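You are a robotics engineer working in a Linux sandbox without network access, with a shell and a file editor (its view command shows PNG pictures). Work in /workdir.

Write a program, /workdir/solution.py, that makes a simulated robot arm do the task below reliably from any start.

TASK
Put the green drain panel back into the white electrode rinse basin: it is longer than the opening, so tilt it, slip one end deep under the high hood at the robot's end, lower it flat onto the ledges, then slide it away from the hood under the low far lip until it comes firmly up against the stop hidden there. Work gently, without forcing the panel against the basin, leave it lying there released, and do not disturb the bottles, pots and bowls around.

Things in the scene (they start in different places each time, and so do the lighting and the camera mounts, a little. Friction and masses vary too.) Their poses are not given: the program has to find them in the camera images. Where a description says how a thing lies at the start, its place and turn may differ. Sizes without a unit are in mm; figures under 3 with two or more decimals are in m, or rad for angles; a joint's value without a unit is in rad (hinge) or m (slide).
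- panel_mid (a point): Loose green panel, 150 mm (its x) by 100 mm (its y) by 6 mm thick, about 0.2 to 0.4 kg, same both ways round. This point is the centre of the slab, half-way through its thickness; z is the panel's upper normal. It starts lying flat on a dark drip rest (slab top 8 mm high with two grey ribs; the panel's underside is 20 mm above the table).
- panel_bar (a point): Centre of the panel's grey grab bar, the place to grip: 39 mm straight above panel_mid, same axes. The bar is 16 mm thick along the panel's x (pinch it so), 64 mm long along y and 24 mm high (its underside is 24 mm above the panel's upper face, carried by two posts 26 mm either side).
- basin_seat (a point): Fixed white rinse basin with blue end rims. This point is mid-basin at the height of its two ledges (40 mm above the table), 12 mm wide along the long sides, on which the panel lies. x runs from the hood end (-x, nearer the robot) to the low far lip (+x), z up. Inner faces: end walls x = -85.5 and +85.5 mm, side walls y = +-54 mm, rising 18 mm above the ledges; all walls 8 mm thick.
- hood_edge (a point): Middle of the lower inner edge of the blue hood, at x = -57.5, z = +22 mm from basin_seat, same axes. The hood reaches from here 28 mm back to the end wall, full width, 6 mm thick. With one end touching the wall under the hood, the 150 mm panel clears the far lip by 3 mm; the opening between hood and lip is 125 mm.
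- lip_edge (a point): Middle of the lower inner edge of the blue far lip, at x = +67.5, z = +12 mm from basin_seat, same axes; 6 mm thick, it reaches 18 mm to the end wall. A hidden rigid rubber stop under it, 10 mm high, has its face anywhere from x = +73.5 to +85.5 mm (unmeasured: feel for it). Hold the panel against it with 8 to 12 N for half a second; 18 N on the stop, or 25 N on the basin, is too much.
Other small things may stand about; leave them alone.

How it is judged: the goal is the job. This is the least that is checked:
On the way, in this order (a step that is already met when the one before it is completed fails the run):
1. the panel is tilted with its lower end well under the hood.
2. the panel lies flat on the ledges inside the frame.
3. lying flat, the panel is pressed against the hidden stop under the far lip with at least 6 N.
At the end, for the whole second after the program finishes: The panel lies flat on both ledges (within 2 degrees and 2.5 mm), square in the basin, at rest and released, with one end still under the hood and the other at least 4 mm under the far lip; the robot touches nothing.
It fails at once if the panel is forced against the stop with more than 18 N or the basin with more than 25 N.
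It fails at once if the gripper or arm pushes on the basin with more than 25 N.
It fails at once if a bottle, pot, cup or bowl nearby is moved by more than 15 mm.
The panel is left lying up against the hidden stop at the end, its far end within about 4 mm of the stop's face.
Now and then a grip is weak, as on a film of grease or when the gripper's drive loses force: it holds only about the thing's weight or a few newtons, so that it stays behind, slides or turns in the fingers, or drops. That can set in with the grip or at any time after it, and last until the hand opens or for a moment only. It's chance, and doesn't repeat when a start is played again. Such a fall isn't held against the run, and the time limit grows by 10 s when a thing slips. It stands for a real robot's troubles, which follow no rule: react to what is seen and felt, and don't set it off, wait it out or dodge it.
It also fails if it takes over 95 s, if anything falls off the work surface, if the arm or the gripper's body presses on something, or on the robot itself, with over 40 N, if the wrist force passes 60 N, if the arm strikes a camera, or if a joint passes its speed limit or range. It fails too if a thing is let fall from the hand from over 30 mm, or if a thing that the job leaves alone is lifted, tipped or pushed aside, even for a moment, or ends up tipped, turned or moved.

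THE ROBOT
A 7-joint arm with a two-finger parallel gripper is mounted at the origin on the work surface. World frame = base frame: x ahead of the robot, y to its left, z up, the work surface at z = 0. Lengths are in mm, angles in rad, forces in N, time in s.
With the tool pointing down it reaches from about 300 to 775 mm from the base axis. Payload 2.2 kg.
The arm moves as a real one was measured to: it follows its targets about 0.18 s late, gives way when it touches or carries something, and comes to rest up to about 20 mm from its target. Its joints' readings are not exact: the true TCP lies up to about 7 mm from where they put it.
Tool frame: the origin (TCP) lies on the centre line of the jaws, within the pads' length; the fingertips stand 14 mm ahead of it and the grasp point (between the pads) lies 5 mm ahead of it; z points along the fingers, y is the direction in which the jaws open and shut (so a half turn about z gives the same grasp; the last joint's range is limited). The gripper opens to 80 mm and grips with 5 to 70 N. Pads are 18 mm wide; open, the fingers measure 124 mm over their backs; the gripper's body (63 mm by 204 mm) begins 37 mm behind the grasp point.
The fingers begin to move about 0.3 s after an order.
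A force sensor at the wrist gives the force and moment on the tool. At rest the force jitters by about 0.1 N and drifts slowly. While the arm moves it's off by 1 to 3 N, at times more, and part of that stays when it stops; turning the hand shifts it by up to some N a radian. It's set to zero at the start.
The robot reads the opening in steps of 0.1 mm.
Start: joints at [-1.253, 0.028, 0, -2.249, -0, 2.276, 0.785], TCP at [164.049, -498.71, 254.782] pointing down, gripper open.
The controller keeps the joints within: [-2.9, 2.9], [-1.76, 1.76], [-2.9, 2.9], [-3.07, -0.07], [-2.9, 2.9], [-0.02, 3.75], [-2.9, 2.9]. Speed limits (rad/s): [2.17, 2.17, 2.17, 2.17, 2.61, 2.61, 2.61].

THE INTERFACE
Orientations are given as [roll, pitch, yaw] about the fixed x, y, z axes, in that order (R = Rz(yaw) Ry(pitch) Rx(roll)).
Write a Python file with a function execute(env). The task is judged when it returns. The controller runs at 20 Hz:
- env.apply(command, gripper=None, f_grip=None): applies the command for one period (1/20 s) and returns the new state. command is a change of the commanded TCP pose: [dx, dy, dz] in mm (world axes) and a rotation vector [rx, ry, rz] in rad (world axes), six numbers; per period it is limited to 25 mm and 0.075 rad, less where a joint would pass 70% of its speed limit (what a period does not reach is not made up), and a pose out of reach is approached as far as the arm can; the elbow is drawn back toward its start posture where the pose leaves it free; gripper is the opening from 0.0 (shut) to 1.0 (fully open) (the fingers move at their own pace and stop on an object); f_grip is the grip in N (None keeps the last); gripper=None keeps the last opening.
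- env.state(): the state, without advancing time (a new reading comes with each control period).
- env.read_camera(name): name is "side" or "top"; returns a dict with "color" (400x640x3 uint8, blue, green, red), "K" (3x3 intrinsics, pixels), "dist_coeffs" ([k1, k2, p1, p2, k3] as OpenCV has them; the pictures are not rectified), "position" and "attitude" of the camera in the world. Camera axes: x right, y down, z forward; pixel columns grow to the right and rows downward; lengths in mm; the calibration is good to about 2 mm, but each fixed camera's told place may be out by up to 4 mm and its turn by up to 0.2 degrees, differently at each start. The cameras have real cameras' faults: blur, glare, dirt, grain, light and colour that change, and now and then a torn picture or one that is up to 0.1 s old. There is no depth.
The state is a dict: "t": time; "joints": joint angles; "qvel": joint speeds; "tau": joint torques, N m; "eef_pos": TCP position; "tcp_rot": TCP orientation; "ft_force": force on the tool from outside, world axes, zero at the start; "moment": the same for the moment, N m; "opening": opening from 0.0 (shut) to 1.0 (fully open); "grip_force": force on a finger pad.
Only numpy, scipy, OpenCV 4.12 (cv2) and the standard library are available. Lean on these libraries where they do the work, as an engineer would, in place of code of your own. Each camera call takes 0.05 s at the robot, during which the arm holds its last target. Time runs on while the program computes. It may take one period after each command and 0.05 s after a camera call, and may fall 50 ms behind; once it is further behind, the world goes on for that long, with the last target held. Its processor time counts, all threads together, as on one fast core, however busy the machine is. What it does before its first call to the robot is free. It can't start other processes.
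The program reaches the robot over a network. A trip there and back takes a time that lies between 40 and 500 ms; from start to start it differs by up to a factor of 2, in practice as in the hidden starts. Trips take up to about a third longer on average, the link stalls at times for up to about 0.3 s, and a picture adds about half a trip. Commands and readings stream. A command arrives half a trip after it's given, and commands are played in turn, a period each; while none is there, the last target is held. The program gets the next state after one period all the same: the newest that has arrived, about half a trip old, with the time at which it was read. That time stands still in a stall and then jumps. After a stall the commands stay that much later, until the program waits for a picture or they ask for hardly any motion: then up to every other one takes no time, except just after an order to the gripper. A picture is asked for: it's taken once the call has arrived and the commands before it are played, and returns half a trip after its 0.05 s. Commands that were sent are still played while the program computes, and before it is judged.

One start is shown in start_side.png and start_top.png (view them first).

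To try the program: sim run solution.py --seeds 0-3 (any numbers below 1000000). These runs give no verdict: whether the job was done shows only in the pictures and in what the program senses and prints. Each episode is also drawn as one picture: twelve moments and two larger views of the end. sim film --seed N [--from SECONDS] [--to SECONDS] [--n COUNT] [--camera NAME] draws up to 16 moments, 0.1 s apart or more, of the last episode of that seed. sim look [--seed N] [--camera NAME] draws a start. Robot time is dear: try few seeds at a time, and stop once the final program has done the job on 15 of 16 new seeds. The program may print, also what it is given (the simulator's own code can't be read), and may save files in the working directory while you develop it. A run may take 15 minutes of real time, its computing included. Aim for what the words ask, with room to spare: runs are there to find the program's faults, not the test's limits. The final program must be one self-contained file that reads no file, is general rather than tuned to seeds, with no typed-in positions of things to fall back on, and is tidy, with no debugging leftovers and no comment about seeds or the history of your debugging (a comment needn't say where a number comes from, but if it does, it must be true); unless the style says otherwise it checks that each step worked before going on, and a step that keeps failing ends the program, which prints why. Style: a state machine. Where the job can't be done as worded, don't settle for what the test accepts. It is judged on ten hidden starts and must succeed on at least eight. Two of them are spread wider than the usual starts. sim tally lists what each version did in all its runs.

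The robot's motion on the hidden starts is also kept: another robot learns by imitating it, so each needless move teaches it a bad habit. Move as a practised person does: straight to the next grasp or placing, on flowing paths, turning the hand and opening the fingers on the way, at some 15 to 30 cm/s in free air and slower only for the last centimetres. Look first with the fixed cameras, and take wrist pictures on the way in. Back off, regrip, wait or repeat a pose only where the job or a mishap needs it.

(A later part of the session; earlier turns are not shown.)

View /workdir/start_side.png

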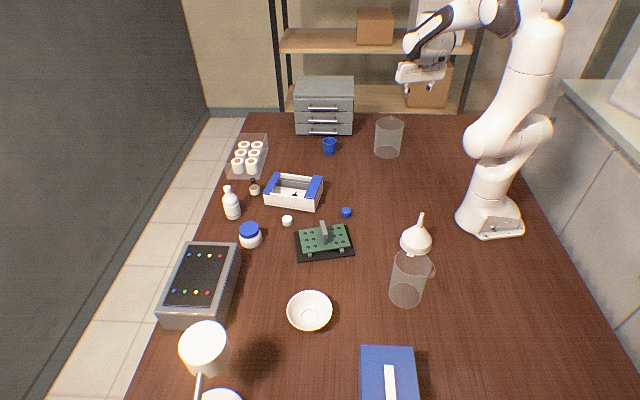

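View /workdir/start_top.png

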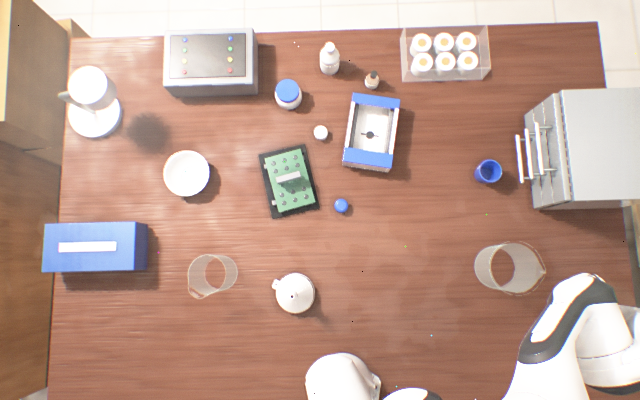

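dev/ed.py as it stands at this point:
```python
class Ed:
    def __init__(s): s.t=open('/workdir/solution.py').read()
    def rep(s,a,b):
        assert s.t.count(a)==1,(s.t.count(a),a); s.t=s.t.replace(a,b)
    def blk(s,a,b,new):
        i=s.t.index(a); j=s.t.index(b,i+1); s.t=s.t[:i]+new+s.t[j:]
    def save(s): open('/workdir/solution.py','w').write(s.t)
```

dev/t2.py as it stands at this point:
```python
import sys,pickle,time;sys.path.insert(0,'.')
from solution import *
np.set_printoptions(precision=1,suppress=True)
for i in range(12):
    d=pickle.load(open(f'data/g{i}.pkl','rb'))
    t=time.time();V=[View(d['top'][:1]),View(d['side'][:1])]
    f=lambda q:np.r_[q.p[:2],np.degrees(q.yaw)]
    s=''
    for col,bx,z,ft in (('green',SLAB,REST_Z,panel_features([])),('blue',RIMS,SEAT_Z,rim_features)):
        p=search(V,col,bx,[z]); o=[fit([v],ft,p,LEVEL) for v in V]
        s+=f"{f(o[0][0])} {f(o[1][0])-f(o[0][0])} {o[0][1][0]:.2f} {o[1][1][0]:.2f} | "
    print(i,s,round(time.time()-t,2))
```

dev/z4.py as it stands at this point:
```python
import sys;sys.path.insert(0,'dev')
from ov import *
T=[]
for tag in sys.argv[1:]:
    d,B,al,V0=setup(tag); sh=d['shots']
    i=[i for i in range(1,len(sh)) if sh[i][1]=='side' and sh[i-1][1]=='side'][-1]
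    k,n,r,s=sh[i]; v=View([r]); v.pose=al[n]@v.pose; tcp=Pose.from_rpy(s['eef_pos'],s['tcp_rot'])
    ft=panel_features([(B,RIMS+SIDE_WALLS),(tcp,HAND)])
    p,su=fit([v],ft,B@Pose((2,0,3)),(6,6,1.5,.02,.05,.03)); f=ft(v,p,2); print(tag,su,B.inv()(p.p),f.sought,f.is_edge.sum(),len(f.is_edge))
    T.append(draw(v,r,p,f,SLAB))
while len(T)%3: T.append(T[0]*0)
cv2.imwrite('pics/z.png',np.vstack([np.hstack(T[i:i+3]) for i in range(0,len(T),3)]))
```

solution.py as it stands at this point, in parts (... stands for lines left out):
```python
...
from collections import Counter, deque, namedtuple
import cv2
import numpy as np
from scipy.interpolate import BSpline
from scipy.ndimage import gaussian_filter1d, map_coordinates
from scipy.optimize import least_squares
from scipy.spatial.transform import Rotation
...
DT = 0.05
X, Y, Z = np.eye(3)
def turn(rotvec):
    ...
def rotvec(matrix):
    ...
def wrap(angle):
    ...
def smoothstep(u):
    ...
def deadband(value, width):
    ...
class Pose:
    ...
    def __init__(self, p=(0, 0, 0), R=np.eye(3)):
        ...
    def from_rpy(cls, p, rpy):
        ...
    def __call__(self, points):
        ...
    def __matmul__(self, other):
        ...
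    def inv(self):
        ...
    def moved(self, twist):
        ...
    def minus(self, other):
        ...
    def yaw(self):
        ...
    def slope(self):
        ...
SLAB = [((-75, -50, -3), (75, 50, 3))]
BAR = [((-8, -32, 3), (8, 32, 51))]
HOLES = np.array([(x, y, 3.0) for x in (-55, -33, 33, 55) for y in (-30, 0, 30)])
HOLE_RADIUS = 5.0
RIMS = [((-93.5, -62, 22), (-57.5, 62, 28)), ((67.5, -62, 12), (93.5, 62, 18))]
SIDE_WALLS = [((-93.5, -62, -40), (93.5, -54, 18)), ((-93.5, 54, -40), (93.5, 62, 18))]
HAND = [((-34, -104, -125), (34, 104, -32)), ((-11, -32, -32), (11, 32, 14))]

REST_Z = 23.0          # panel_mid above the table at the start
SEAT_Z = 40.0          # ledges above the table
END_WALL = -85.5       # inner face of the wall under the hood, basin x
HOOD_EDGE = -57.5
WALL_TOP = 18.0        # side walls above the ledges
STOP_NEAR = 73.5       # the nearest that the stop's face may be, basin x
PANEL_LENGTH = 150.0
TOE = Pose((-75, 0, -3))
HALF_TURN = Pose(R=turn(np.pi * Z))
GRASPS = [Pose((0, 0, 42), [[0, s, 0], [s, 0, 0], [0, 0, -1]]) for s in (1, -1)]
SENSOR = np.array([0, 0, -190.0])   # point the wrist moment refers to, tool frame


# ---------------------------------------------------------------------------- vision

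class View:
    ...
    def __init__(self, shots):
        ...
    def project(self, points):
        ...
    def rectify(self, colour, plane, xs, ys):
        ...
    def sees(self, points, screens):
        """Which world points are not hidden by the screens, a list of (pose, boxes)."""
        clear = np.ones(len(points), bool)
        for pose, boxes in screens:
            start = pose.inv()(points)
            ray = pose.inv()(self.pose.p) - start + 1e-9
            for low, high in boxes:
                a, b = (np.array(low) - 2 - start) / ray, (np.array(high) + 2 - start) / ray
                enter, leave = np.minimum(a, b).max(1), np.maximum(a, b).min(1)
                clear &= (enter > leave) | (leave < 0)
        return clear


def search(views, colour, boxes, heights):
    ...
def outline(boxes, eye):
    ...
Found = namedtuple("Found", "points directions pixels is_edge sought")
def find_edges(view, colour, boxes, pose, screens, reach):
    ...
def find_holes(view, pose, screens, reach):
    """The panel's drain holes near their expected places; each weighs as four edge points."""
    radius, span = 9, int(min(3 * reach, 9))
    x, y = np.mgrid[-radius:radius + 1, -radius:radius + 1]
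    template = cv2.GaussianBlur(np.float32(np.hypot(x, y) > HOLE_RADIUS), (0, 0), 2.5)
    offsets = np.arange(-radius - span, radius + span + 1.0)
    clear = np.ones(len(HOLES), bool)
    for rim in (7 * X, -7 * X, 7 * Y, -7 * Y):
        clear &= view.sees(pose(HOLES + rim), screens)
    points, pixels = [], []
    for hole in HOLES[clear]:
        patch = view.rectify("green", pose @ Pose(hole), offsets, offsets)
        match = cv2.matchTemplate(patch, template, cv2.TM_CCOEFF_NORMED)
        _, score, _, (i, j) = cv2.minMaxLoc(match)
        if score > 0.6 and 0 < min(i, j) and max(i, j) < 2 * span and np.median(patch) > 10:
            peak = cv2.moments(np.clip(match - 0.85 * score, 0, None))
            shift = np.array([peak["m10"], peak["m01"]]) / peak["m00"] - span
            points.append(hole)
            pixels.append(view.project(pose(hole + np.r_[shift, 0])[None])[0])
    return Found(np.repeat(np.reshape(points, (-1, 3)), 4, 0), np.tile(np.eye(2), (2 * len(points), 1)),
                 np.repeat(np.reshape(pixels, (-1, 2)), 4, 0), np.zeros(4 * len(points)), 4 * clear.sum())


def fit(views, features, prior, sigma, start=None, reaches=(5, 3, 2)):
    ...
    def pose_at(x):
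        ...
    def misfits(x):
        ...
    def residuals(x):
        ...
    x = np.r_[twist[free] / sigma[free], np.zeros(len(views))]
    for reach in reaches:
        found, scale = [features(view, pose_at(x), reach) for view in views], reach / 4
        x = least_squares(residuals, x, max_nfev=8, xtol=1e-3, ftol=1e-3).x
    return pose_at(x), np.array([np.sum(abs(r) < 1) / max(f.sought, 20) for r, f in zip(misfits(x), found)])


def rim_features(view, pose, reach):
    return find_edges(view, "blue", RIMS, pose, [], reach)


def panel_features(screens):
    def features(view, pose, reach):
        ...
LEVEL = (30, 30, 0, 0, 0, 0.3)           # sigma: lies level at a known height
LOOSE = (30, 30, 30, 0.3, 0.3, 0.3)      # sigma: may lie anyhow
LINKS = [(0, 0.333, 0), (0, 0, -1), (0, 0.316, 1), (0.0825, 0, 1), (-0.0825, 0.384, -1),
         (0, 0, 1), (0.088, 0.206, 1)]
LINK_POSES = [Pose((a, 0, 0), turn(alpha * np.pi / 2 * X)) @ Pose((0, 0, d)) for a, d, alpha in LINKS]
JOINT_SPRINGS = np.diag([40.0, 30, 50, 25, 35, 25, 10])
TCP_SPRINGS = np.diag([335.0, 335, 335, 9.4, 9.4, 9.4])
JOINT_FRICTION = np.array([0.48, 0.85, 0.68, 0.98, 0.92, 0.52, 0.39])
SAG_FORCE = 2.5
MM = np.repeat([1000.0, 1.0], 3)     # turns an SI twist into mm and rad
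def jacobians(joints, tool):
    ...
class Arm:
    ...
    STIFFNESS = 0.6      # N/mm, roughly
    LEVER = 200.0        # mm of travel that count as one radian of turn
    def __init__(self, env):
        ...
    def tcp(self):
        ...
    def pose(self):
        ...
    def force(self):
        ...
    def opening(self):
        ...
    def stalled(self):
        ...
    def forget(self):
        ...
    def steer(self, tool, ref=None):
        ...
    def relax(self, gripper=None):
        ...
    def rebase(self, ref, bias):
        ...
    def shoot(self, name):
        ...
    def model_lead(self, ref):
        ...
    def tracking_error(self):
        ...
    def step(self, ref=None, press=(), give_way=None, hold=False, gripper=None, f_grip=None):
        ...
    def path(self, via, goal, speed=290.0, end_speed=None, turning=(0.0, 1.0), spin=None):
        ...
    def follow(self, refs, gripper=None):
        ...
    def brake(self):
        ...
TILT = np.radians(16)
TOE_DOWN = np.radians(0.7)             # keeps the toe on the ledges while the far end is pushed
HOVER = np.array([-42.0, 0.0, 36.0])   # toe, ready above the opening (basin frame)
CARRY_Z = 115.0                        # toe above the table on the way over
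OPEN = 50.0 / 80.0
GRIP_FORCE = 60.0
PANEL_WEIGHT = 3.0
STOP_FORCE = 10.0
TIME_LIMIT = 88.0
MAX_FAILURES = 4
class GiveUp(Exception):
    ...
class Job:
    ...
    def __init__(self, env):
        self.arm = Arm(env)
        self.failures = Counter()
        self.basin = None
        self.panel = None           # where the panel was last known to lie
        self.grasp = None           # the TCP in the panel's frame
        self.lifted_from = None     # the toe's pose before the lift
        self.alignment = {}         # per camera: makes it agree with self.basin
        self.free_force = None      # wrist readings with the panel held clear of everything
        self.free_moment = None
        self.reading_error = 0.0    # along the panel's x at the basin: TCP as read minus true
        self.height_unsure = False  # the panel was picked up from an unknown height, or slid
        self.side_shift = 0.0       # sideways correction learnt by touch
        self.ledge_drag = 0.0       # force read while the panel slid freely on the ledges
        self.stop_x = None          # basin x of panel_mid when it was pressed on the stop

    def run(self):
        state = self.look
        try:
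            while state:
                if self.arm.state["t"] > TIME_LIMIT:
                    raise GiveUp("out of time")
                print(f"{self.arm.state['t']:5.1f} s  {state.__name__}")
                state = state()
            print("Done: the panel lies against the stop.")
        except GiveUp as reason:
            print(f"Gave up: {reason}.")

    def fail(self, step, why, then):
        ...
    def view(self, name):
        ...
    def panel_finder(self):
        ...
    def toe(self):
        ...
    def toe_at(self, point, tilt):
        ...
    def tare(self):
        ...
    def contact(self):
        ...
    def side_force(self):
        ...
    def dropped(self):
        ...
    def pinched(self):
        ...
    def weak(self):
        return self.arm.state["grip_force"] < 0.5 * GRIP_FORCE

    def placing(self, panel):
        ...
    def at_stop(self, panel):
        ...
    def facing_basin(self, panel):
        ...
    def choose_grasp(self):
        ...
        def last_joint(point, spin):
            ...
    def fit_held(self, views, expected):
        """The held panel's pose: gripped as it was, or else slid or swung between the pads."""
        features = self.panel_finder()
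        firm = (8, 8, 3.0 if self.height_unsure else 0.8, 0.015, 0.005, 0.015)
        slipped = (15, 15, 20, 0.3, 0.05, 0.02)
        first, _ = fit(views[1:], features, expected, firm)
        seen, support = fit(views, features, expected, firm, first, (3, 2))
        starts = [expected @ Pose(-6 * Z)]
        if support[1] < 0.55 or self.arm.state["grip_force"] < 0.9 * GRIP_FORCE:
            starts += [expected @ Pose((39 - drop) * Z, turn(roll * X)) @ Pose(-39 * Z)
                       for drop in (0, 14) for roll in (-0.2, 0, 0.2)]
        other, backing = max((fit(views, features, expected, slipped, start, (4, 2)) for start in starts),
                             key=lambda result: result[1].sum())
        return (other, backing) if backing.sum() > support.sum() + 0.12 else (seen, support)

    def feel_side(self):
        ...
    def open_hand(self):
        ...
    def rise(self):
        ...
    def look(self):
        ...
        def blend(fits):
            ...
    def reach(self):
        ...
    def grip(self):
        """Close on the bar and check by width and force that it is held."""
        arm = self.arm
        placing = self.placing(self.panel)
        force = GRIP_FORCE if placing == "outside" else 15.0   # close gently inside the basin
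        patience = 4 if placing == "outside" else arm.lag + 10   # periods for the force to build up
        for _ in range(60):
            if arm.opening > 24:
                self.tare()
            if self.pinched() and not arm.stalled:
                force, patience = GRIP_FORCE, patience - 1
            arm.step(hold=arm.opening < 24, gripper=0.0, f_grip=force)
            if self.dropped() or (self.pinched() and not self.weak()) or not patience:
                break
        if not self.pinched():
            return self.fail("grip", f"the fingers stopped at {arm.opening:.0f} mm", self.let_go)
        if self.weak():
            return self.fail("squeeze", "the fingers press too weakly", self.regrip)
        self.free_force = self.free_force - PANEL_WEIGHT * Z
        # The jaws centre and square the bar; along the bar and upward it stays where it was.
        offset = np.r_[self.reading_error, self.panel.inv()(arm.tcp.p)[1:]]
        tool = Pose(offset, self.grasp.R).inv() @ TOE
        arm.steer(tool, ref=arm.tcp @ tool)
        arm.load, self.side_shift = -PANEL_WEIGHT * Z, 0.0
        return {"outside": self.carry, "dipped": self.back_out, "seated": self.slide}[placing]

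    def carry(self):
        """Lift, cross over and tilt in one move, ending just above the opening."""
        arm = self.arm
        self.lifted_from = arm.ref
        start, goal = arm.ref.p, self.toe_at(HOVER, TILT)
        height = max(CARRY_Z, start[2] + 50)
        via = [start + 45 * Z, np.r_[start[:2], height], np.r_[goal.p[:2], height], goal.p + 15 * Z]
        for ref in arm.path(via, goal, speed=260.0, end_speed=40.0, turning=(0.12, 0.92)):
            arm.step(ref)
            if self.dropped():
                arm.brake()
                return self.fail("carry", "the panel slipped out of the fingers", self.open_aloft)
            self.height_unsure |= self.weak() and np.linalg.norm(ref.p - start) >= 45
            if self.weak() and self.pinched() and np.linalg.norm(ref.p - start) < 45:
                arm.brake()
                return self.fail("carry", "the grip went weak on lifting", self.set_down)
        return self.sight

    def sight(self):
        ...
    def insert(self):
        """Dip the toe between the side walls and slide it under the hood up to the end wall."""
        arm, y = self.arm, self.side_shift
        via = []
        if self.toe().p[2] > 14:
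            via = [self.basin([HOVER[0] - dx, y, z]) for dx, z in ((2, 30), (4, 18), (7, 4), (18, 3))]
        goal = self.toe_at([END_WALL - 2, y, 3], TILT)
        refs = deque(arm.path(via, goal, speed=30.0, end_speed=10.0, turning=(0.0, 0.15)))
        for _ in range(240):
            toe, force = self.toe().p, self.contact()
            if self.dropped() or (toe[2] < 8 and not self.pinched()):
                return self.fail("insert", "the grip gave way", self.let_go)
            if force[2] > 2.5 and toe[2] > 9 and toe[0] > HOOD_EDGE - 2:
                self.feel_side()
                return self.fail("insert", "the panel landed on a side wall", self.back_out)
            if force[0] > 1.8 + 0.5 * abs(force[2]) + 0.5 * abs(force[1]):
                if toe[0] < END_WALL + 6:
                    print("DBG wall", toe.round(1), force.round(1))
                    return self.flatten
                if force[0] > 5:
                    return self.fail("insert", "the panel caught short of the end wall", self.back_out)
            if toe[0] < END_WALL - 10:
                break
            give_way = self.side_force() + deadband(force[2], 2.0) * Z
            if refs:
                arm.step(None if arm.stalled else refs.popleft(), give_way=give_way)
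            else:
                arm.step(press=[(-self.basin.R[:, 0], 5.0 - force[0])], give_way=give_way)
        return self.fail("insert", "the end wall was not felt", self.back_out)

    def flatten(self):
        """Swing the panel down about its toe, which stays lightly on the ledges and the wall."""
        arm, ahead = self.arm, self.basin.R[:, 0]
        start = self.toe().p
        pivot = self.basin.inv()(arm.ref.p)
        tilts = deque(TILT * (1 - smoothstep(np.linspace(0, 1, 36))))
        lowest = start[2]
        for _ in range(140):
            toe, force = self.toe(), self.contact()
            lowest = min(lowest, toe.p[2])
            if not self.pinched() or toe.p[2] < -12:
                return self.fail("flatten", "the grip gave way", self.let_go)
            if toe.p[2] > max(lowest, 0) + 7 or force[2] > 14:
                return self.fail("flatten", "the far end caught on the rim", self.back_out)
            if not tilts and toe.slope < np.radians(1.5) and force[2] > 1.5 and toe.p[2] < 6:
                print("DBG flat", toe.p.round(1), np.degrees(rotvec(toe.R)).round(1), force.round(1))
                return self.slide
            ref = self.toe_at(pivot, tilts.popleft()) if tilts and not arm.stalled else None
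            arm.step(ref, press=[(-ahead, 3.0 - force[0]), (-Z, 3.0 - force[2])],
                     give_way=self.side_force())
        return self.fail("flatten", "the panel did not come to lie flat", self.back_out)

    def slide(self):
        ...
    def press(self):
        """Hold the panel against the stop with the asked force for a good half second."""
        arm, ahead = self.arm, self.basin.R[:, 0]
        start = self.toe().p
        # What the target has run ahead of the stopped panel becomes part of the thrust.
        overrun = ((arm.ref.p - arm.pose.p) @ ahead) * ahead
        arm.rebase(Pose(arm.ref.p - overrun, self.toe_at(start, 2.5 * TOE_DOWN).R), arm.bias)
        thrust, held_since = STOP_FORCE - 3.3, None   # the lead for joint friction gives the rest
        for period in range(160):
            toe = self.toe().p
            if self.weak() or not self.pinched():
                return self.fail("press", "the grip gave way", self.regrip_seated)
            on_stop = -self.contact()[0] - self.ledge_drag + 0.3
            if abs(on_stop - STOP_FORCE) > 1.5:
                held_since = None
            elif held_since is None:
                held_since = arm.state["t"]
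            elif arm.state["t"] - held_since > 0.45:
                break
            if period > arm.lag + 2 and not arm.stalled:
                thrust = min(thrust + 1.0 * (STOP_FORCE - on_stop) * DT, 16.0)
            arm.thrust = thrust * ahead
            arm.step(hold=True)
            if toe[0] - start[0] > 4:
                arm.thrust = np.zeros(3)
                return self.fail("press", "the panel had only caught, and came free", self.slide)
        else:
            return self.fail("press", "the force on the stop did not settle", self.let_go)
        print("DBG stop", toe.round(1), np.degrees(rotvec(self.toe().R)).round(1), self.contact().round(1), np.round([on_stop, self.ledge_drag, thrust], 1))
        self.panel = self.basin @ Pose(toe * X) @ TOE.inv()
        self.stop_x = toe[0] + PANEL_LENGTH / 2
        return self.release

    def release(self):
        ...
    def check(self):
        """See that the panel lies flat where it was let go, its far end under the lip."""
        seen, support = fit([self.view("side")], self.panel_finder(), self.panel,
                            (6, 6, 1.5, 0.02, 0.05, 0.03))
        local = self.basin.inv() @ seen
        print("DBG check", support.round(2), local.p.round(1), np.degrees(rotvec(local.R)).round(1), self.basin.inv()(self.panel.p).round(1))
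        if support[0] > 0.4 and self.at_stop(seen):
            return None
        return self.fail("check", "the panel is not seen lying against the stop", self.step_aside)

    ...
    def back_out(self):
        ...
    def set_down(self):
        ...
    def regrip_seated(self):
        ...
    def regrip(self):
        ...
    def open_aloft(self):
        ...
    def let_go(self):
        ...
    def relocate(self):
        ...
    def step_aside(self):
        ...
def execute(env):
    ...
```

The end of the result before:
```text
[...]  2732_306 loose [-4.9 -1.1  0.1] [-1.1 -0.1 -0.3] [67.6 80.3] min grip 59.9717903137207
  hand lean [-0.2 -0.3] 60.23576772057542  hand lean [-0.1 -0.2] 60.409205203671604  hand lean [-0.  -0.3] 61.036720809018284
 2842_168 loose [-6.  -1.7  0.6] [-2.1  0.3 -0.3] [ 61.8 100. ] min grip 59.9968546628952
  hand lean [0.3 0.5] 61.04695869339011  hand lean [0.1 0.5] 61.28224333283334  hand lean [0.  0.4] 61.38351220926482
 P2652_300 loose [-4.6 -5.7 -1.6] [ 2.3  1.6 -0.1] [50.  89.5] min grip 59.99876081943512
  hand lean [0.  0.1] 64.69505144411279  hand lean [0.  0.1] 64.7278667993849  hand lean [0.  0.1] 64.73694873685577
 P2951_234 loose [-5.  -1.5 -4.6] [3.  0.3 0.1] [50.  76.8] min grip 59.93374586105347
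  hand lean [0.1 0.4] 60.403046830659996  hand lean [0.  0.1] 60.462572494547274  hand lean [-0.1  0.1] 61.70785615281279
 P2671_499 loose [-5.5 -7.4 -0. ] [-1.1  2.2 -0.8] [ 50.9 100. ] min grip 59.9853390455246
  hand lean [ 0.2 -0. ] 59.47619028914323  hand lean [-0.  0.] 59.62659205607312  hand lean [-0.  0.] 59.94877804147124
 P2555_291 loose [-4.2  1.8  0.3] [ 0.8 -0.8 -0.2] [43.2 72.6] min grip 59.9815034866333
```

```bash
cd /workdir; python3 - <<'E'
import sys,re;sys.path.insert(0,'dev')
from ed import Ed
e=Ed()
e.rep('''            ray = pose.inv()(self.pose.p) - start + 1e-9
''','''            ray = pose.inv()(self.pose.p) - start + 1e-9
            ray /= np.linalg.norm(ray, axis=1, keepdims=True)
''')
e.rep("(enter > leave) | (leave < 0)","(enter > leave) | (leave < 6)     # merely lying beside a box is no cover")
e.rep("(7 * X, -7 * X, 7 * Y, -7 * Y)","(5 * X, -5 * X, 5 * Y, -5 * Y)")
e.blk("def rim_features","LEVEL = ",'''def merge(*parts):
    *arrays, sought = zip(*parts)
    return Found(*map(np.concatenate, arrays), sum(sought))


def rim_features(view, pose, reach):
    return merge(*(find_edges(view, "blue", [rim], pose, [], reach) for rim in RIMS))


def panel_features(screens):
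    def features(view, pose, reach):
        hiding = screens + [(pose, BAR)]
        return merge(find_edges(view, "green", SLAB, pose, hiding, reach),
                     find_holes(view, pose, hiding, reach))
    return features


''')
e.rep("Pose((0, 0, 42), [[0","Pose((0, 0, 43), [[0")
e.rep('''        return self.arm.state["grip_force"] < 0.5 * GRIP_FORCE
''','''        """Whether the pads press less than ordered; the panel may then have moved between them."""
        weak = self.arm.state["grip_force"] < 0.85 * GRIP_FORCE
        self.shifted |= weak
        return weak
''')
e.rep("        self.height_unsure = False  # the panel was picked up from an unknown height, or slid\n",
"        self.height_unsure = False  # the panel was picked up from a height known only by eye\n        self.shifted = False        # it may have slid or turned since it was gripped\n")
e.rep("        arm.load, self.side_shift = -PANEL_WEIGHT * Z, 0.0\n","        arm.load = -PANEL_WEIGHT * Z\n        self.side_shift, self.shifted = 0.0, False\n")
e.rep("            self.height_unsure |= self.weak() and np.linalg.norm(ref.p - start) >= 45\n","")
e.blk("        # The jaws centre and square","        arm.steer(tool, ref=arm.tcp",'''        # The jaws centre and square the bar; in the pads' plane it stays as it lay.
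        hand = self.panel.inv() @ arm.tcp
        roll = turn(rotvec(hand.R @ self.grasp.R.T) * X)
        tool = Pose(np.r_[self.reading_error, hand.p[1:]], roll @ self.grasp.R).inv() @ TOE
''')
e.blk("        firm = (8, 8","        first, _",'''        firm = (8, 8, 3.0 if self.height_unsure else 0.8, 0.015, 0.005, 0.015)
        if self.shifted:
            firm = (8, 8, 4.0, 0.08, 0.005, 0.015)
        slipped = (15, 15, 20, 0.3, 0.05, 0.02)
''')
e.rep('''support[1] < 0.55 or self.arm.state["grip_force"] < 0.9 * GRIP_FORCE:''','''support[1] < 0.55 or self.shifted:''')
e.rep('''        return (other, backing) if backing.sum() > support.sum() + 0.12 else (seen, support)
''','''        if backing.sum() < support.sum() + 0.12:
            return seen, support
        self.shifted = True
        return other, backing
''')
e.rep('''            if self.dropped() or (toe[2] < 8 and not self.pinched()):''','''            if self.dropped() or (self.weak() and toe[2] < 8 and not self.pinched()):''')
e.rep('''            if not self.pinched() or toe.p[2] < -12:''','''            if (self.weak() and not self.pinched()) or toe.p[2] < -12:''')
e.rep('''                return self.slide
            ref =''','''                # A panel that sits askew in the fingers lies truly flat only once it is let go.
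                return self.regrip_seated if self.shifted or lowest > 2.2 else self.slide
            ref =''')
e.rep("force[2] > 1.5 and toe.p[2] < 6:","force[2] > 1.5 and toe.p[2] < 8:")
e.rep("if support[0] > 0.4 and self.at_stop(seen):\n            return None","if support[0] > 0.3 and self.at_stop(seen):\n            self.panel = seen\n            return None")
e.rep('''        local = self.basin.inv() @ seen
''','')
e.rep('''            print("Done: the panel lies against the stop.")''','''            under_lip = self.basin.inv()(self.panel.p)[0] + PANEL_LENGTH / 2 - LIP_EDGE
            print(f"Done: the panel is seen lying flat, {under_lip:.1f} mm under the lip.")''')
e.rep("HOOD_EDGE = -57.5\n","HOOD_EDGE = -57.5\nLIP_EDGE = 67.5\n")
e.rep("        self.stop_x = toe[0] + PANEL_LENGTH / 2\n",'''        self.stop_x = toe[0] + PANEL_LENGTH / 2
        print(f"         held {on_stop:.1f} N on the stop, felt {toe[0] + PANEL_LENGTH - LIP_EDGE:.1f} mm under the lip")
''')
e.t=re.sub(r'\n *print\("DBG.*','',e.t)
e.save()
E
python3 dev/t2.py; python3 dev/z4.py 2784_285 2663_196 2732_306 2842_168 D2 D0; cat solution.py | sed -n '/^TILT/,$p'; awk 'length>110' solution.py
```

```text
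0 [471.9 -75.5  33. ] [-5.2  2.5  0.3] 1.00 1.00 | [509.4 270.7 -16.6] [-5.9  0.7  0.2] 0.94 1.00 |  0.25
1 [550.9  90.8 -18.9] [ 2.5 -6.7  0. ] 1.00 0.97 | [ 473.  -259.1    8.7] [ 2.5 -4.8  0.1] 1.00 0.99 |  0.21
2 [ 598.  -188.     2.2] [1.6 6.6 0.1] 1.00 1.00 | [619.8 154.3 -14.1] [0.7 5.3 0.1] 0.98 1.00 |  0.2
3 [ 629.4 -226.5   -1.1] [5.9 6.1 1. ] 1.00 0.93 | [482.9 293.8 -14.7] [2.1 1.2 0.4] 1.00 1.00 |  0.23
4 [ 419.7 -276.1  -12.7] [-1.2 -1.4 -0.1] 1.00 0.91 | [537.  246.7   6.1] [-0.9  2.3 -0.2] 0.99 1.00 |  0.22
5 [ 574.6 -201.3   41.1] [2.5 0.9 0. ] 1.00 1.00 | [507.1 273.1  -9.1] [0.8 0.3 0.1] 0.86 0.98 |  0.22
6 [ 553.5 -262.3  -17.4] [-1.7 -5.8  0. ] 1.00 0.97 | [542.9 243.1   9.7] [-2.6 -5.   0.1] 1.00 1.00 |  0.23
7 [ 632.9 -204.6  -36.5] [ 0.9  0.8 -0.4] 1.00 0.97 | [603.  254.8  -4.1] [ 1.7  0.4 -0.5] 0.99 1.00 |  0.21
8 [566.3 307.5   7.8] [3.  1.8 0. ] 1.00 0.99 | [ 532.9 -275.8   -9.3] [ 3.2  1.9 -0.2] 0.99 0.99 |  0.24
9 [614.7 125.7 -15.1] [-4.1  7.6  0.5] 0.86 0.96 | [ 620.8 -124.5    9.6] [-3.6 13.   0.2] 0.80 1.00 |  0.23
10 [ 447.2 -277.    14.7] [0.3 7.7 0.6] 0.98 0.96 | [616.1 161.2 -12.1] [-2.8  6.5 -0.1] 0.98 1.00 |  0.22
11 [ 612.7 -177.1    1.6] [ 8.3 -2.5 -0.2] 1.00 1.00 | [538.  149.2 -16.2] [ 7.8 -2.5 -0.1] 1.00 1.00 |  0.23
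2784_285 [0.5] [-2.3 -4.5  3.4] 54 17.0 29
2663_196 [0.6] [4.9 3.  2.9] 55 17.0 33
2732_306 [0.6] [ 8.6 -1.   3.1] 55 16.0 32
2842_168 [0.6] [1.8 1.1 2.8] 67 18.0 42
D2 [0.5] [2.5 3.2 2.8] 48 15.0 27
D0 [0.7] [ 9.5 -1.   3.1] 53 15.0 35
TILT = np.radians(16)
TOE_DOWN = np.radians(0.7)             # keeps the toe on the ledges while the far end is pushed
HOVER = np.array([-42.0, 0.0, 36.0])   # toe, ready above the opening (basin frame)
CARRY_Z = 115.0                        # toe above the table on the way over
OPEN = 50.0 / 80.0
GRIP_FORCE = 60.0
PANEL_WEIGHT = 3.0
STOP_FORCE = 10.0
TIME_LIMIT = 88.0
MAX_FAILURES = 4


class GiveUp(Exception):
    pass


class Job:
    """Each state is a method that returns the next state, or None when the job is done."""

    def __init__(self, env):
        self.arm = Arm(env)
        self.failures = Counter()
        self.basin = None
        self.panel = None           # where the panel was last known to lie
        self.grasp = None           # the TCP in the panel's frame
        self.lifted_from = None     # the toe's pose before the lift
        self.alignment = {}         # per camera: makes it agree with self.basin
        self.free_force = None      # wrist readings with the panel held clear of everything
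        self.free_moment = None
        self.reading_error = 0.0    # along the panel's x at the basin: TCP as read minus true
        self.height_unsure = False  # the panel was picked up from a height known only by eye
        self.shifted = False        # it may have slid or turned since it was gripped
        self.side_shift = 0.0       # sideways correction learnt by touch
        self.ledge_drag = 0.0       # force read while the panel slid freely on the ledges
        self.stop_x = None          # basin x of panel_mid when it was pressed on the stop

    def run(self):
        state = self.look
        try:
            while state:
                if self.arm.state["t"] > TIME_LIMIT:
                    raise GiveUp("out of time")
                print(f"{self.arm.state['t']:5.1f} s  {state.__name__}")
                state = state()
            under_lip = self.basin.inv()(self.panel.p)[0] + PANEL_LENGTH / 2 - LIP_EDGE
            print(f"Done: the panel is seen lying flat, {under_lip:.1f} mm under the lip.")
        except GiveUp as reason:
            print(f"Gave up: {reason}.")

    def fail(self, step, why, then):
        self.failures[step] += 1
        print(f"         {step} failed: {why}")
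        if self.failures[step] >= MAX_FAILURES:
            raise GiveUp(f"{step} failed {MAX_FAILURES} times, last because {why}")
        return then

    # ------------------------------------------------------------------ helpers

    def view(self, name):
        view = View([self.arm.shoot(name)])
        view.pose = self.alignment[name] @ view.pose
        return view

    def panel_finder(self):
        return panel_features([(self.basin, RIMS + SIDE_WALLS), (self.arm.tcp, HAND)])

    def toe(self):
        """The toe's measured pose in the basin frame."""
        return self.basin.inv() @ self.arm.pose

    def toe_at(self, point, tilt):
        return self.basin @ Pose(point, turn(-tilt * Y))

    def tare(self):
        self.free_force, self.free_moment = self.arm.force, self.arm.state["moment"]

    def contact(self):
        """Force of the basin on the held panel, in basin axes."""
        return (self.arm.force - self.free_force) @ self.basin.R

    def side_force(self):
        return deadband(self.contact()[1], 1.2) * self.basin.R[:, 1]

    def dropped(self):
        return self.arm.opening < 12.0

    def pinched(self):
        return 12.0 <= self.arm.opening < 19.0

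    def weak(self):
        """Whether the pads press less than ordered; the panel may then have moved between them."""
        weak = self.arm.state["grip_force"] < 0.85 * GRIP_FORCE
        self.shifted |= weak
        return weak

    def placing(self, panel):
        """How a panel lies: "seated" on the ledges, "dipped" with its toe on them, or "outside"."""
        toe = self.basin.inv() @ panel @ TOE
        if not (abs(toe.p[1]) < 9 and abs(toe.yaw) < 0.12 and abs(toe.p[2]) < 7
                and END_WALL - 6 < toe.p[0] < -25):
            return "outside"
        return "seated" if toe.slope < np.radians(3.5) else "dipped"

    def at_stop(self, panel):
        x = self.basin.inv()(panel.p)[0]
        return (self.stop_x is not None and self.placing(panel) == "seated"
                and x > max(self.stop_x, STOP_NEAR - PANEL_LENGTH / 2) - 3.0)

    def facing_basin(self, panel):
        """The panel's frame, of its two, that needs the smaller turn to lie in the basin."""
        return panel if panel.R[:, 0] @ self.basin.R[:, 0] >= 0 else panel @ HALF_TURN

    def choose_grasp(self):
        """The grasp with the least turn of the hand that keeps the last joint in range."""
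        tcp, joints = self.arm.tcp, self.arm.state["joints"]

        def last_joint(point, spin):
            return joints[6] + np.arctan2(point[1], point[0]) - np.arctan2(tcp.p[1], tcp.p[0]) - spin

        options = []
        for grasp in GRASPS:
            for laps in (-1, 0, 1):
                spin = wrap((self.panel @ grasp).yaw - tcp.yaw) + 2 * np.pi * laps
                onward = spin + wrap(self.basin.yaw - self.panel.yaw)
                worst = max(abs(last_joint(self.panel.p, spin)), abs(last_joint(self.basin.p, onward)))
                options.append((max(worst, 2.6), abs(spin), spin, grasp))
        _, _, spin, grasp = min(options, key=lambda option: option[:2])
        turn_to = (self.panel @ grasp).minus(self.arm.ref)[3:]
        if abs(turn_to[2] - spin) > np.pi:
            turn_to *= 1 - 2 * np.pi / np.linalg.norm(turn_to)
        return grasp, turn_to

    def fit_held(self, views, expected):
        """The held panel's pose: gripped as it was, or else slid or swung between the pads."""
        features = self.panel_finder()
        firm = (8, 8, 3.0 if self.height_unsure else 0.8, 0.015, 0.005, 0.015)
        if self.shifted:
            firm = (8, 8, 4.0, 0.08, 0.005, 0.015)
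        slipped = (15, 15, 20, 0.3, 0.05, 0.02)
        first, _ = fit(views[1:], features, expected, firm)
        seen, support = fit(views, features, expected, firm, first, (3, 2))
        starts = [expected @ Pose(-6 * Z)]
        if support[1] < 0.55 or self.shifted:
            starts += [expected @ Pose((39 - drop) * Z, turn(roll * X)) @ Pose(-39 * Z)
                       for drop in (0, 14) for roll in (-0.2, 0, 0.2)]
        other, backing = max((fit(views, features, expected, slipped, start, (4, 2)) for start in starts),
                             key=lambda result: result[1].sum())
        if backing.sum() < support.sum() + 0.12:
            return seen, support
        self.shifted = True
        return other, backing

    def feel_side(self):
        """Tell from the moment on which side wall the panel rests, and aim away from that wall."""
        arm = self.arm
        force = arm.state["ft_force"] - self.free_force
        lever = arm.tcp(SENSOR) - arm.pose.p
        moment = 1000 * (arm.state["moment"] - self.free_moment) + np.cross(lever, force)
        toe = self.toe().p
        self.side_shift = toe[1] - 5.5 * np.sign(moment @ self.basin.R[:, 0])
        if toe[2] > WALL_TOP + 3:    # touched too early: the panel has slid down in the fingers
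            drop = (toe[2] - WALL_TOP + 2) * Z
            arm.steer(arm.tcp.inv() @ Pose(arm.pose.p - drop, arm.pose.R))

    def open_hand(self):
        arm = self.arm
        arm.load = np.zeros(3)
        arm.relax(gripper=OPEN)
        arm.steer(Pose())
        for _ in range(30):
            if arm.opening > 19:
                break
            arm.step(hold=True, gripper=OPEN)

    def rise(self):
        arm = self.arm
        arm.follow(arm.path([], Pose(arm.ref.p - 80 * arm.ref.R[:, 2], arm.ref.R), speed=200.0), OPEN)

    # ------------------------------------------------------------------ the job's states

    def look(self):
        """Find the basin and the panel with both fixed cameras."""
        shots, stamps = {"top": [], "side": []}, []
        for attempt in range(MAX_FAILURES):
            for name in shots:
                shots[name].append(self.arm.shoot(name))
                stamps.append(self.arm.state["t"])
            views = [View(taken) for taken in shots.values()]
            basin = search(views, "blue", RIMS, [SEAT_Z])
            panel = search(views, "green", SLAB, [REST_Z])
            basins = [fit([view], rim_features, basin, LEVEL) for view in views]
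            panels = [fit([view], panel_features([]), panel, LEVEL) for view in views]
            support = np.array([[share[0] for _, share in fits] for fits in (basins, panels)])
            gaps = np.array([fits[0][0].p - fits[1][0].p for fits in (basins, panels)])
            if support.min() > 0.7 - 0.1 * attempt and np.linalg.norm(gaps[0] - gaps[1]) < 8 + 3 * attempt:
                break
        if support.max(axis=1).min() < 0.5:
            raise GiveUp("the basin and the panel were not both found in the pictures")

        def blend(fits):
            (a, share_a), (b, share_b) = fits
            return a.moved(b.minus(a) * share_b ** 4 / (share_a ** 4 + share_b ** 4))

        self.basin = blend(basins)
        self.panel = self.facing_basin(blend(panels))
        for name, (seen, share) in zip(shots, basins):
            self.alignment[name] = self.basin @ seen.inv() if share[0] > 0.4 else Pose()
        self.arm.lag = int(np.clip(round((stamps[1] - stamps[0] + 0.07) / DT), 6, 13))
        return self.reach

    def reach(self):
        """One sweep to the grab bar, turning the hand and setting the fingers on the way."""
        arm = self.arm
        self.grasp, spin = self.choose_grasp()
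        goal, normal = self.panel @ Pose(self.reading_error * X) @ self.grasp, self.panel.R[:, 2]
        height = np.clip(0.8 * (arm.ref.p[2] - goal.p[2]), 50, 150)
        via = [goal.p + height * normal, goal.p + 0.5 * height * normal]
        forces = []
        for ref in arm.path(via, goal, end_speed=30.0, turning=(0.0, 0.9), spin=spin):
            arm.step(ref, gripper=OPEN)
            forces.append(arm.force[2])
            if np.linalg.norm(arm.pose.p - goal.p) < 70 and forces[-1] - np.median(forces[-20:]) > 6:
                return self.fail("reach", "the fingers ran into something", self.let_go)
        return self.grip

    def grip(self):
        """Close on the bar and check by width and force that it is held."""
        arm = self.arm
        placing = self.placing(self.panel)
        force = GRIP_FORCE if placing == "outside" else 15.0   # close gently inside the basin
        patience = 4 if placing == "outside" else arm.lag + 10   # periods for the force to build up
        for _ in range(60):
            if arm.opening > 24:
                self.tare()
            if self.pinched() and not arm.stalled:
                force, patience = GRIP_FORCE, patience - 1
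            arm.step(hold=arm.opening < 24, gripper=0.0, f_grip=force)
            if self.dropped() or (self.pinched() and not self.weak()) or not patience:
                break
        if not self.pinched():
            return self.fail("grip", f"the fingers stopped at {arm.opening:.0f} mm", self.let_go)
        if self.weak():
            return self.fail("squeeze", "the fingers press too weakly", self.regrip)
        self.free_force = self.free_force - PANEL_WEIGHT * Z
        # The jaws centre and square the bar; in the pads' plane it stays as it lay.
        hand = self.panel.inv() @ arm.tcp
        roll = turn(rotvec(hand.R @ self.grasp.R.T) * X)
        tool = Pose(np.r_[self.reading_error, hand.p[1:]], roll @ self.grasp.R).inv() @ TOE
        arm.steer(tool, ref=arm.tcp @ tool)
        arm.load = -PANEL_WEIGHT * Z
        self.side_shift, self.shifted = 0.0, False
        return {"outside": self.carry, "dipped": self.back_out, "seated": self.slide}[placing]

    def carry(self):
        """Lift, cross over and tilt in one move, ending just above the opening."""
        arm = self.arm
        self.lifted_from = arm.ref
        start, goal = arm.ref.p, self.toe_at(HOVER, TILT)
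        height = max(CARRY_Z, start[2] + 50)
        via = [start + 45 * Z, np.r_[start[:2], height], np.r_[goal.p[:2], height], goal.p + 15 * Z]
        for ref in arm.path(via, goal, speed=260.0, end_speed=40.0, turning=(0.12, 0.92)):
            arm.step(ref)
            if self.dropped():
                arm.brake()
                return self.fail("carry", "the panel slipped out of the fingers", self.open_aloft)
            if self.weak() and self.pinched() and np.linalg.norm(ref.p - start) < 45:
                arm.brake()
                return self.fail("carry", "the grip went weak on lifting", self.set_down)
        return self.sight

    def sight(self):
        """See how the panel really hangs at the basin; the joints' readings are not exact."""
        arm = self.arm
        for _ in range(3):
            arm.step()
        for _ in range(2):
            top, earlier = self.view("top"), arm.tcp
            views = [top, self.view("side")]
            top.pose = arm.tcp @ earlier.inv() @ top.pose     # the hand may have crept in between
            if self.dropped():
                return self.fail("carry", "the panel slipped out of the fingers", self.let_go)
            expected = arm.pose @ TOE.inv()
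            seen, support = self.fit_held(views, expected)
            if support[1] > 0.55:
                break
        else:
            print("         the panel is not clearly seen; going on by touch")
            seen = expected
        if np.linalg.norm(seen.p - expected.p) > 3.5:
            self.side_shift = 0.0
        self.reading_error = np.clip(seen.inv()(arm.tcp.p)[0], -8, 8)
        arm.steer(arm.tcp.inv() @ seen @ TOE, ref=seen @ TOE)
        self.tare()
        return self.insert

    def insert(self):
        """Dip the toe between the side walls and slide it under the hood up to the end wall."""
        arm, y = self.arm, self.side_shift
        via = []
        if self.toe().p[2] > 14:
            via = [self.basin([HOVER[0] - dx, y, z]) for dx, z in ((2, 30), (4, 18), (7, 4), (18, 3))]
        goal = self.toe_at([END_WALL - 2, y, 3], TILT)
        refs = deque(arm.path(via, goal, speed=30.0, end_speed=10.0, turning=(0.0, 0.15)))
        for _ in range(240):
            toe, force = self.toe().p, self.contact()
            if self.dropped() or (self.weak() and toe[2] < 8 and not self.pinched()):
                return self.fail("insert", "the grip gave way", self.let_go)
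            if force[2] > 2.5 and toe[2] > 9 and toe[0] > HOOD_EDGE - 2:
                self.feel_side()
                return self.fail("insert", "the panel landed on a side wall", self.back_out)
            if force[0] > 1.8 + 0.5 * abs(force[2]) + 0.5 * abs(force[1]):
                if toe[0] < END_WALL + 6:
                    return self.flatten
                if force[0] > 5:
                    return self.fail("insert", "the panel caught short of the end wall", self.back_out)
            if toe[0] < END_WALL - 10:
                break
            give_way = self.side_force() + deadband(force[2], 2.0) * Z
            if refs:
                arm.step(None if arm.stalled else refs.popleft(), give_way=give_way)
            else:
                arm.step(press=[(-self.basin.R[:, 0], 5.0 - force[0])], give_way=give_way)
        return self.fail("insert", "the end wall was not felt", self.back_out)

    def flatten(self):
        """Swing the panel down about its toe, which stays lightly on the ledges and the wall."""
        arm, ahead = self.arm, self.basin.R[:, 0]
        start = self.toe().p
        pivot = self.basin.inv()(arm.ref.p)
        tilts = deque(TILT * (1 - smoothstep(np.linspace(0, 1, 36))))
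        lowest = start[2]
        for _ in range(140):
            toe, force = self.toe(), self.contact()
            lowest = min(lowest, toe.p[2])
            if (self.weak() and not self.pinched()) or toe.p[2] < -12:
                return self.fail("flatten", "the grip gave way", self.let_go)
            if toe.p[2] > max(lowest, 0) + 7 or force[2] > 14:
                return self.fail("flatten", "the far end caught on the rim", self.back_out)
            if not tilts and toe.slope < np.radians(1.5) and force[2] > 1.5 and toe.p[2] < 8:
                # A panel that sits askew in the fingers lies truly flat only once it is let go.
                return self.regrip_seated if self.shifted or lowest > 2.2 else self.slide
            ref = self.toe_at(pivot, tilts.popleft()) if tilts and not arm.stalled else None
            arm.step(ref, press=[(-ahead, 3.0 - force[0]), (-Z, 3.0 - force[2])],
                     give_way=self.side_force())
        return self.fail("flatten", "the panel did not come to lie flat", self.back_out)

    def slide(self):
        """Slide the panel along the ledges, away from the hood, until the stop is felt."""
        arm, ahead = self.arm, self.basin.R[:, 0]
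        start = self.toe().p
        arm.steer(arm.tool, ref=Pose(arm.pose.p, arm.ref.R))
        arm.rebase(arm.ref, arm.bias - np.r_[(arm.bias[:3] @ ahead) * ahead, 0, 0, 0])   # off the wall
        goal = self.toe_at(start + 42 * X, TOE_DOWN)
        refs = deque(arm.path([], goal, speed=13.0, turning=(0.0, 0.15)))
        sliding = []
        while refs:
            toe, force = self.toe().p, self.contact()
            if self.weak() or toe[2] < start[2] - 6:
                return self.fail("slide", "the grip gave way", self.regrip_seated)
            if 2.5 < toe[0] - start[0] < 8.0:
                sliding.append(-force[0])
            self.ledge_drag = np.clip(np.median(sliding), -1.5, 2.5) if len(sliding) > 3 else 1.0
            if -force[0] - self.ledge_drag > 2.2:
                return self.press
            arm.step(None if arm.stalled else refs.popleft(), [(-Z, 4.5 - force[2])], self.side_force())
        return self.fail("slide", "the stop was not felt", self.let_go)

    def press(self):
        """Hold the panel against the stop with the asked force for a good half second."""
        arm, ahead = self.arm, self.basin.R[:, 0]
        start = self.toe().p
        # What the target has run ahead of the stopped panel becomes part of the thrust.
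        overrun = ((arm.ref.p - arm.pose.p) @ ahead) * ahead
        arm.rebase(Pose(arm.ref.p - overrun, self.toe_at(start, 2.5 * TOE_DOWN).R), arm.bias)
        thrust, held_since = STOP_FORCE - 3.3, None   # the lead for joint friction gives the rest
        for period in range(160):
            toe = self.toe().p
            if self.weak() or not self.pinched():
                return self.fail("press", "the grip gave way", self.regrip_seated)
            on_stop = -self.contact()[0] - self.ledge_drag + 0.3
            if abs(on_stop - STOP_FORCE) > 1.5:
                held_since = None
            elif held_since is None:
                held_since = arm.state["t"]
            elif arm.state["t"] - held_since > 0.45:
                break
            if period > arm.lag + 2 and not arm.stalled:
                thrust = min(thrust + 1.0 * (STOP_FORCE - on_stop) * DT, 16.0)
            arm.thrust = thrust * ahead
            arm.step(hold=True)
            if toe[0] - start[0] > 4:
                arm.thrust = np.zeros(3)
                return self.fail("press", "the panel had only caught, and came free", self.slide)
        else:
            return self.fail("press", "the force on the stop did not settle", self.let_go)
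        self.panel = self.basin @ Pose(toe * X) @ TOE.inv()
        self.stop_x = toe[0] + PANEL_LENGTH / 2
        print(f"         held {on_stop:.1f} N on the stop, felt {toe[0] + PANEL_LENGTH - LIP_EDGE:.1f} mm under the lip")
        return self.release

    def release(self):
        """Ease off the stop, open the fingers and rise."""
        self.open_hand()
        self.rise()
        return self.check

    def check(self):
        """See that the panel lies flat where it was let go, its far end under the lip."""
        seen, support = fit([self.view("side")], self.panel_finder(), self.panel,
                            (6, 6, 1.5, 0.02, 0.05, 0.03))
        if support[0] > 0.3 and self.at_stop(seen):
            self.panel = seen
            return None
        return self.fail("check", "the panel is not seen lying against the stop", self.step_aside)

    # ------------------------------------------------------------------ states after a mishap

    def back_out(self):
        """Bring the held panel back to its tilt, clear of the basin, for a fresh look."""
        arm, toe = self.arm, self.toe().p
        arm.relax()
        if self.dropped():
            return self.let_go
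        if toe[0] < HOOD_EDGE - 5:
            via, goal = [], [max(toe[0] + 4, END_WALL + 10), toe[1], 4]
        else:
            via, goal = [self.basin([HOVER[0], toe[1], toe[2] + 4])], HOVER + self.side_shift * Y
        arm.follow(arm.path(via, self.toe_at(goal, TILT), speed=60.0))
        return self.sight

    def set_down(self):
        """Put the weakly held panel back where it lay."""
        self.arm.follow(self.arm.path([], self.lifted_from, speed=120.0, end_speed=20.0))
        for _ in range(self.arm.lag):
            self.arm.step()
        return self.let_go if self.dropped() else self.regrip

    def regrip_seated(self):
        self.panel = self.basin @ Pose(self.toe().p * [1, 1, 0]) @ TOE.inv()
        return self.let_go if self.dropped() else self.regrip

    def regrip(self):
        """Open the fingers round the lying panel's bar, to take it anew."""
        arm = self.arm
        self.open_hand()
        goal = self.panel @ Pose(self.reading_error * X) @ self.grasp
        arm.follow(arm.path([], goal, speed=40.0))
        return self.grip

    def open_aloft(self):
        """The hand is empty and already clear of the panel: just open it."""
        self.arm.load = np.zeros(3)
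        self.arm.steer(Pose())
        self.arm.step(gripper=OPEN)
        return self.relocate

    def let_go(self):
        """Open the hand and take it up, away from the panel."""
        self.open_hand()
        self.rise()
        return self.relocate

    def relocate(self):
        """Look whether the panel lies level where it lay before, or on the ledges."""
        if self.failures["reach"] or self.failures["grip"]:
            return self.step_aside
        view, features = self.view("side"), self.panel_finder()
        priors = [self.basin @ Pose((x, 0, 3)) for x in (-8, 4)] + [self.panel]
        for prior in priors:
            seen, support = fit([view], features, prior, (8, 8, 0, 0, 0, 0.1))
            if support[0] > 0.7:
                self.panel = seen
                return self.reach
        return self.step_aside

    def step_aside(self):
        """Take the arm out of both pictures and find the panel, however it has come to lie."""
        arm = self.arm
        here = arm.ref
        bearing = np.arctan2(here.p[1], here.p[0])
        swing = max(bearing - 0.75, -1.3) - bearing
        goal = Pose(turn((bearing + swing) * Z) @ [450, 0, 260],
                    turn((here.yaw + swing / 2) * Z) @ turn(np.pi * X))
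        arm.follow(arm.path([np.r_[here.p[:2], 260]], goal))
        for _ in range(MAX_FAILURES):
            views, features = [self.view("top"), self.view("side")], self.panel_finder()
            rough = self.facing_basin(search(views, "green", SLAB, [3, 23, 43, 63]))
            starts = [rough @ Pose(R=turn(0.25 * lean)) for lean in (0 * X, X, -X, Y, -Y)]
            starts += [self.toe_at([x, 0, 0], tilt) @ TOE.inv()
                       for x, tilt in ((-82, 0), (-68, 0), (-75, 0.13), (-50, 0.16))]
            seen, support = max((fit(views, features, start, LOOSE, reaches=(7, 4, 2)) for start in starts),
                                key=lambda result: result[1].sum())
            if support.mean() > 0.5:
                break
        else:
            raise GiveUp("the panel is not seen lying face up anywhere within reach")
        if seen.slope > np.radians(40):
            raise GiveUp("the panel lies too steeply to be gripped")
        self.panel, self.height_unsure = self.facing_basin(seen), True
        return None if self.at_stop(self.panel) else self.reach


def execute(env):
    Job(env).run()
        print(f"         held {on_stop:.1f} N on the stop, felt {toe[0] + PANEL_LENGTH - LIP_EDGE:.1f} mm under the lip")
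```

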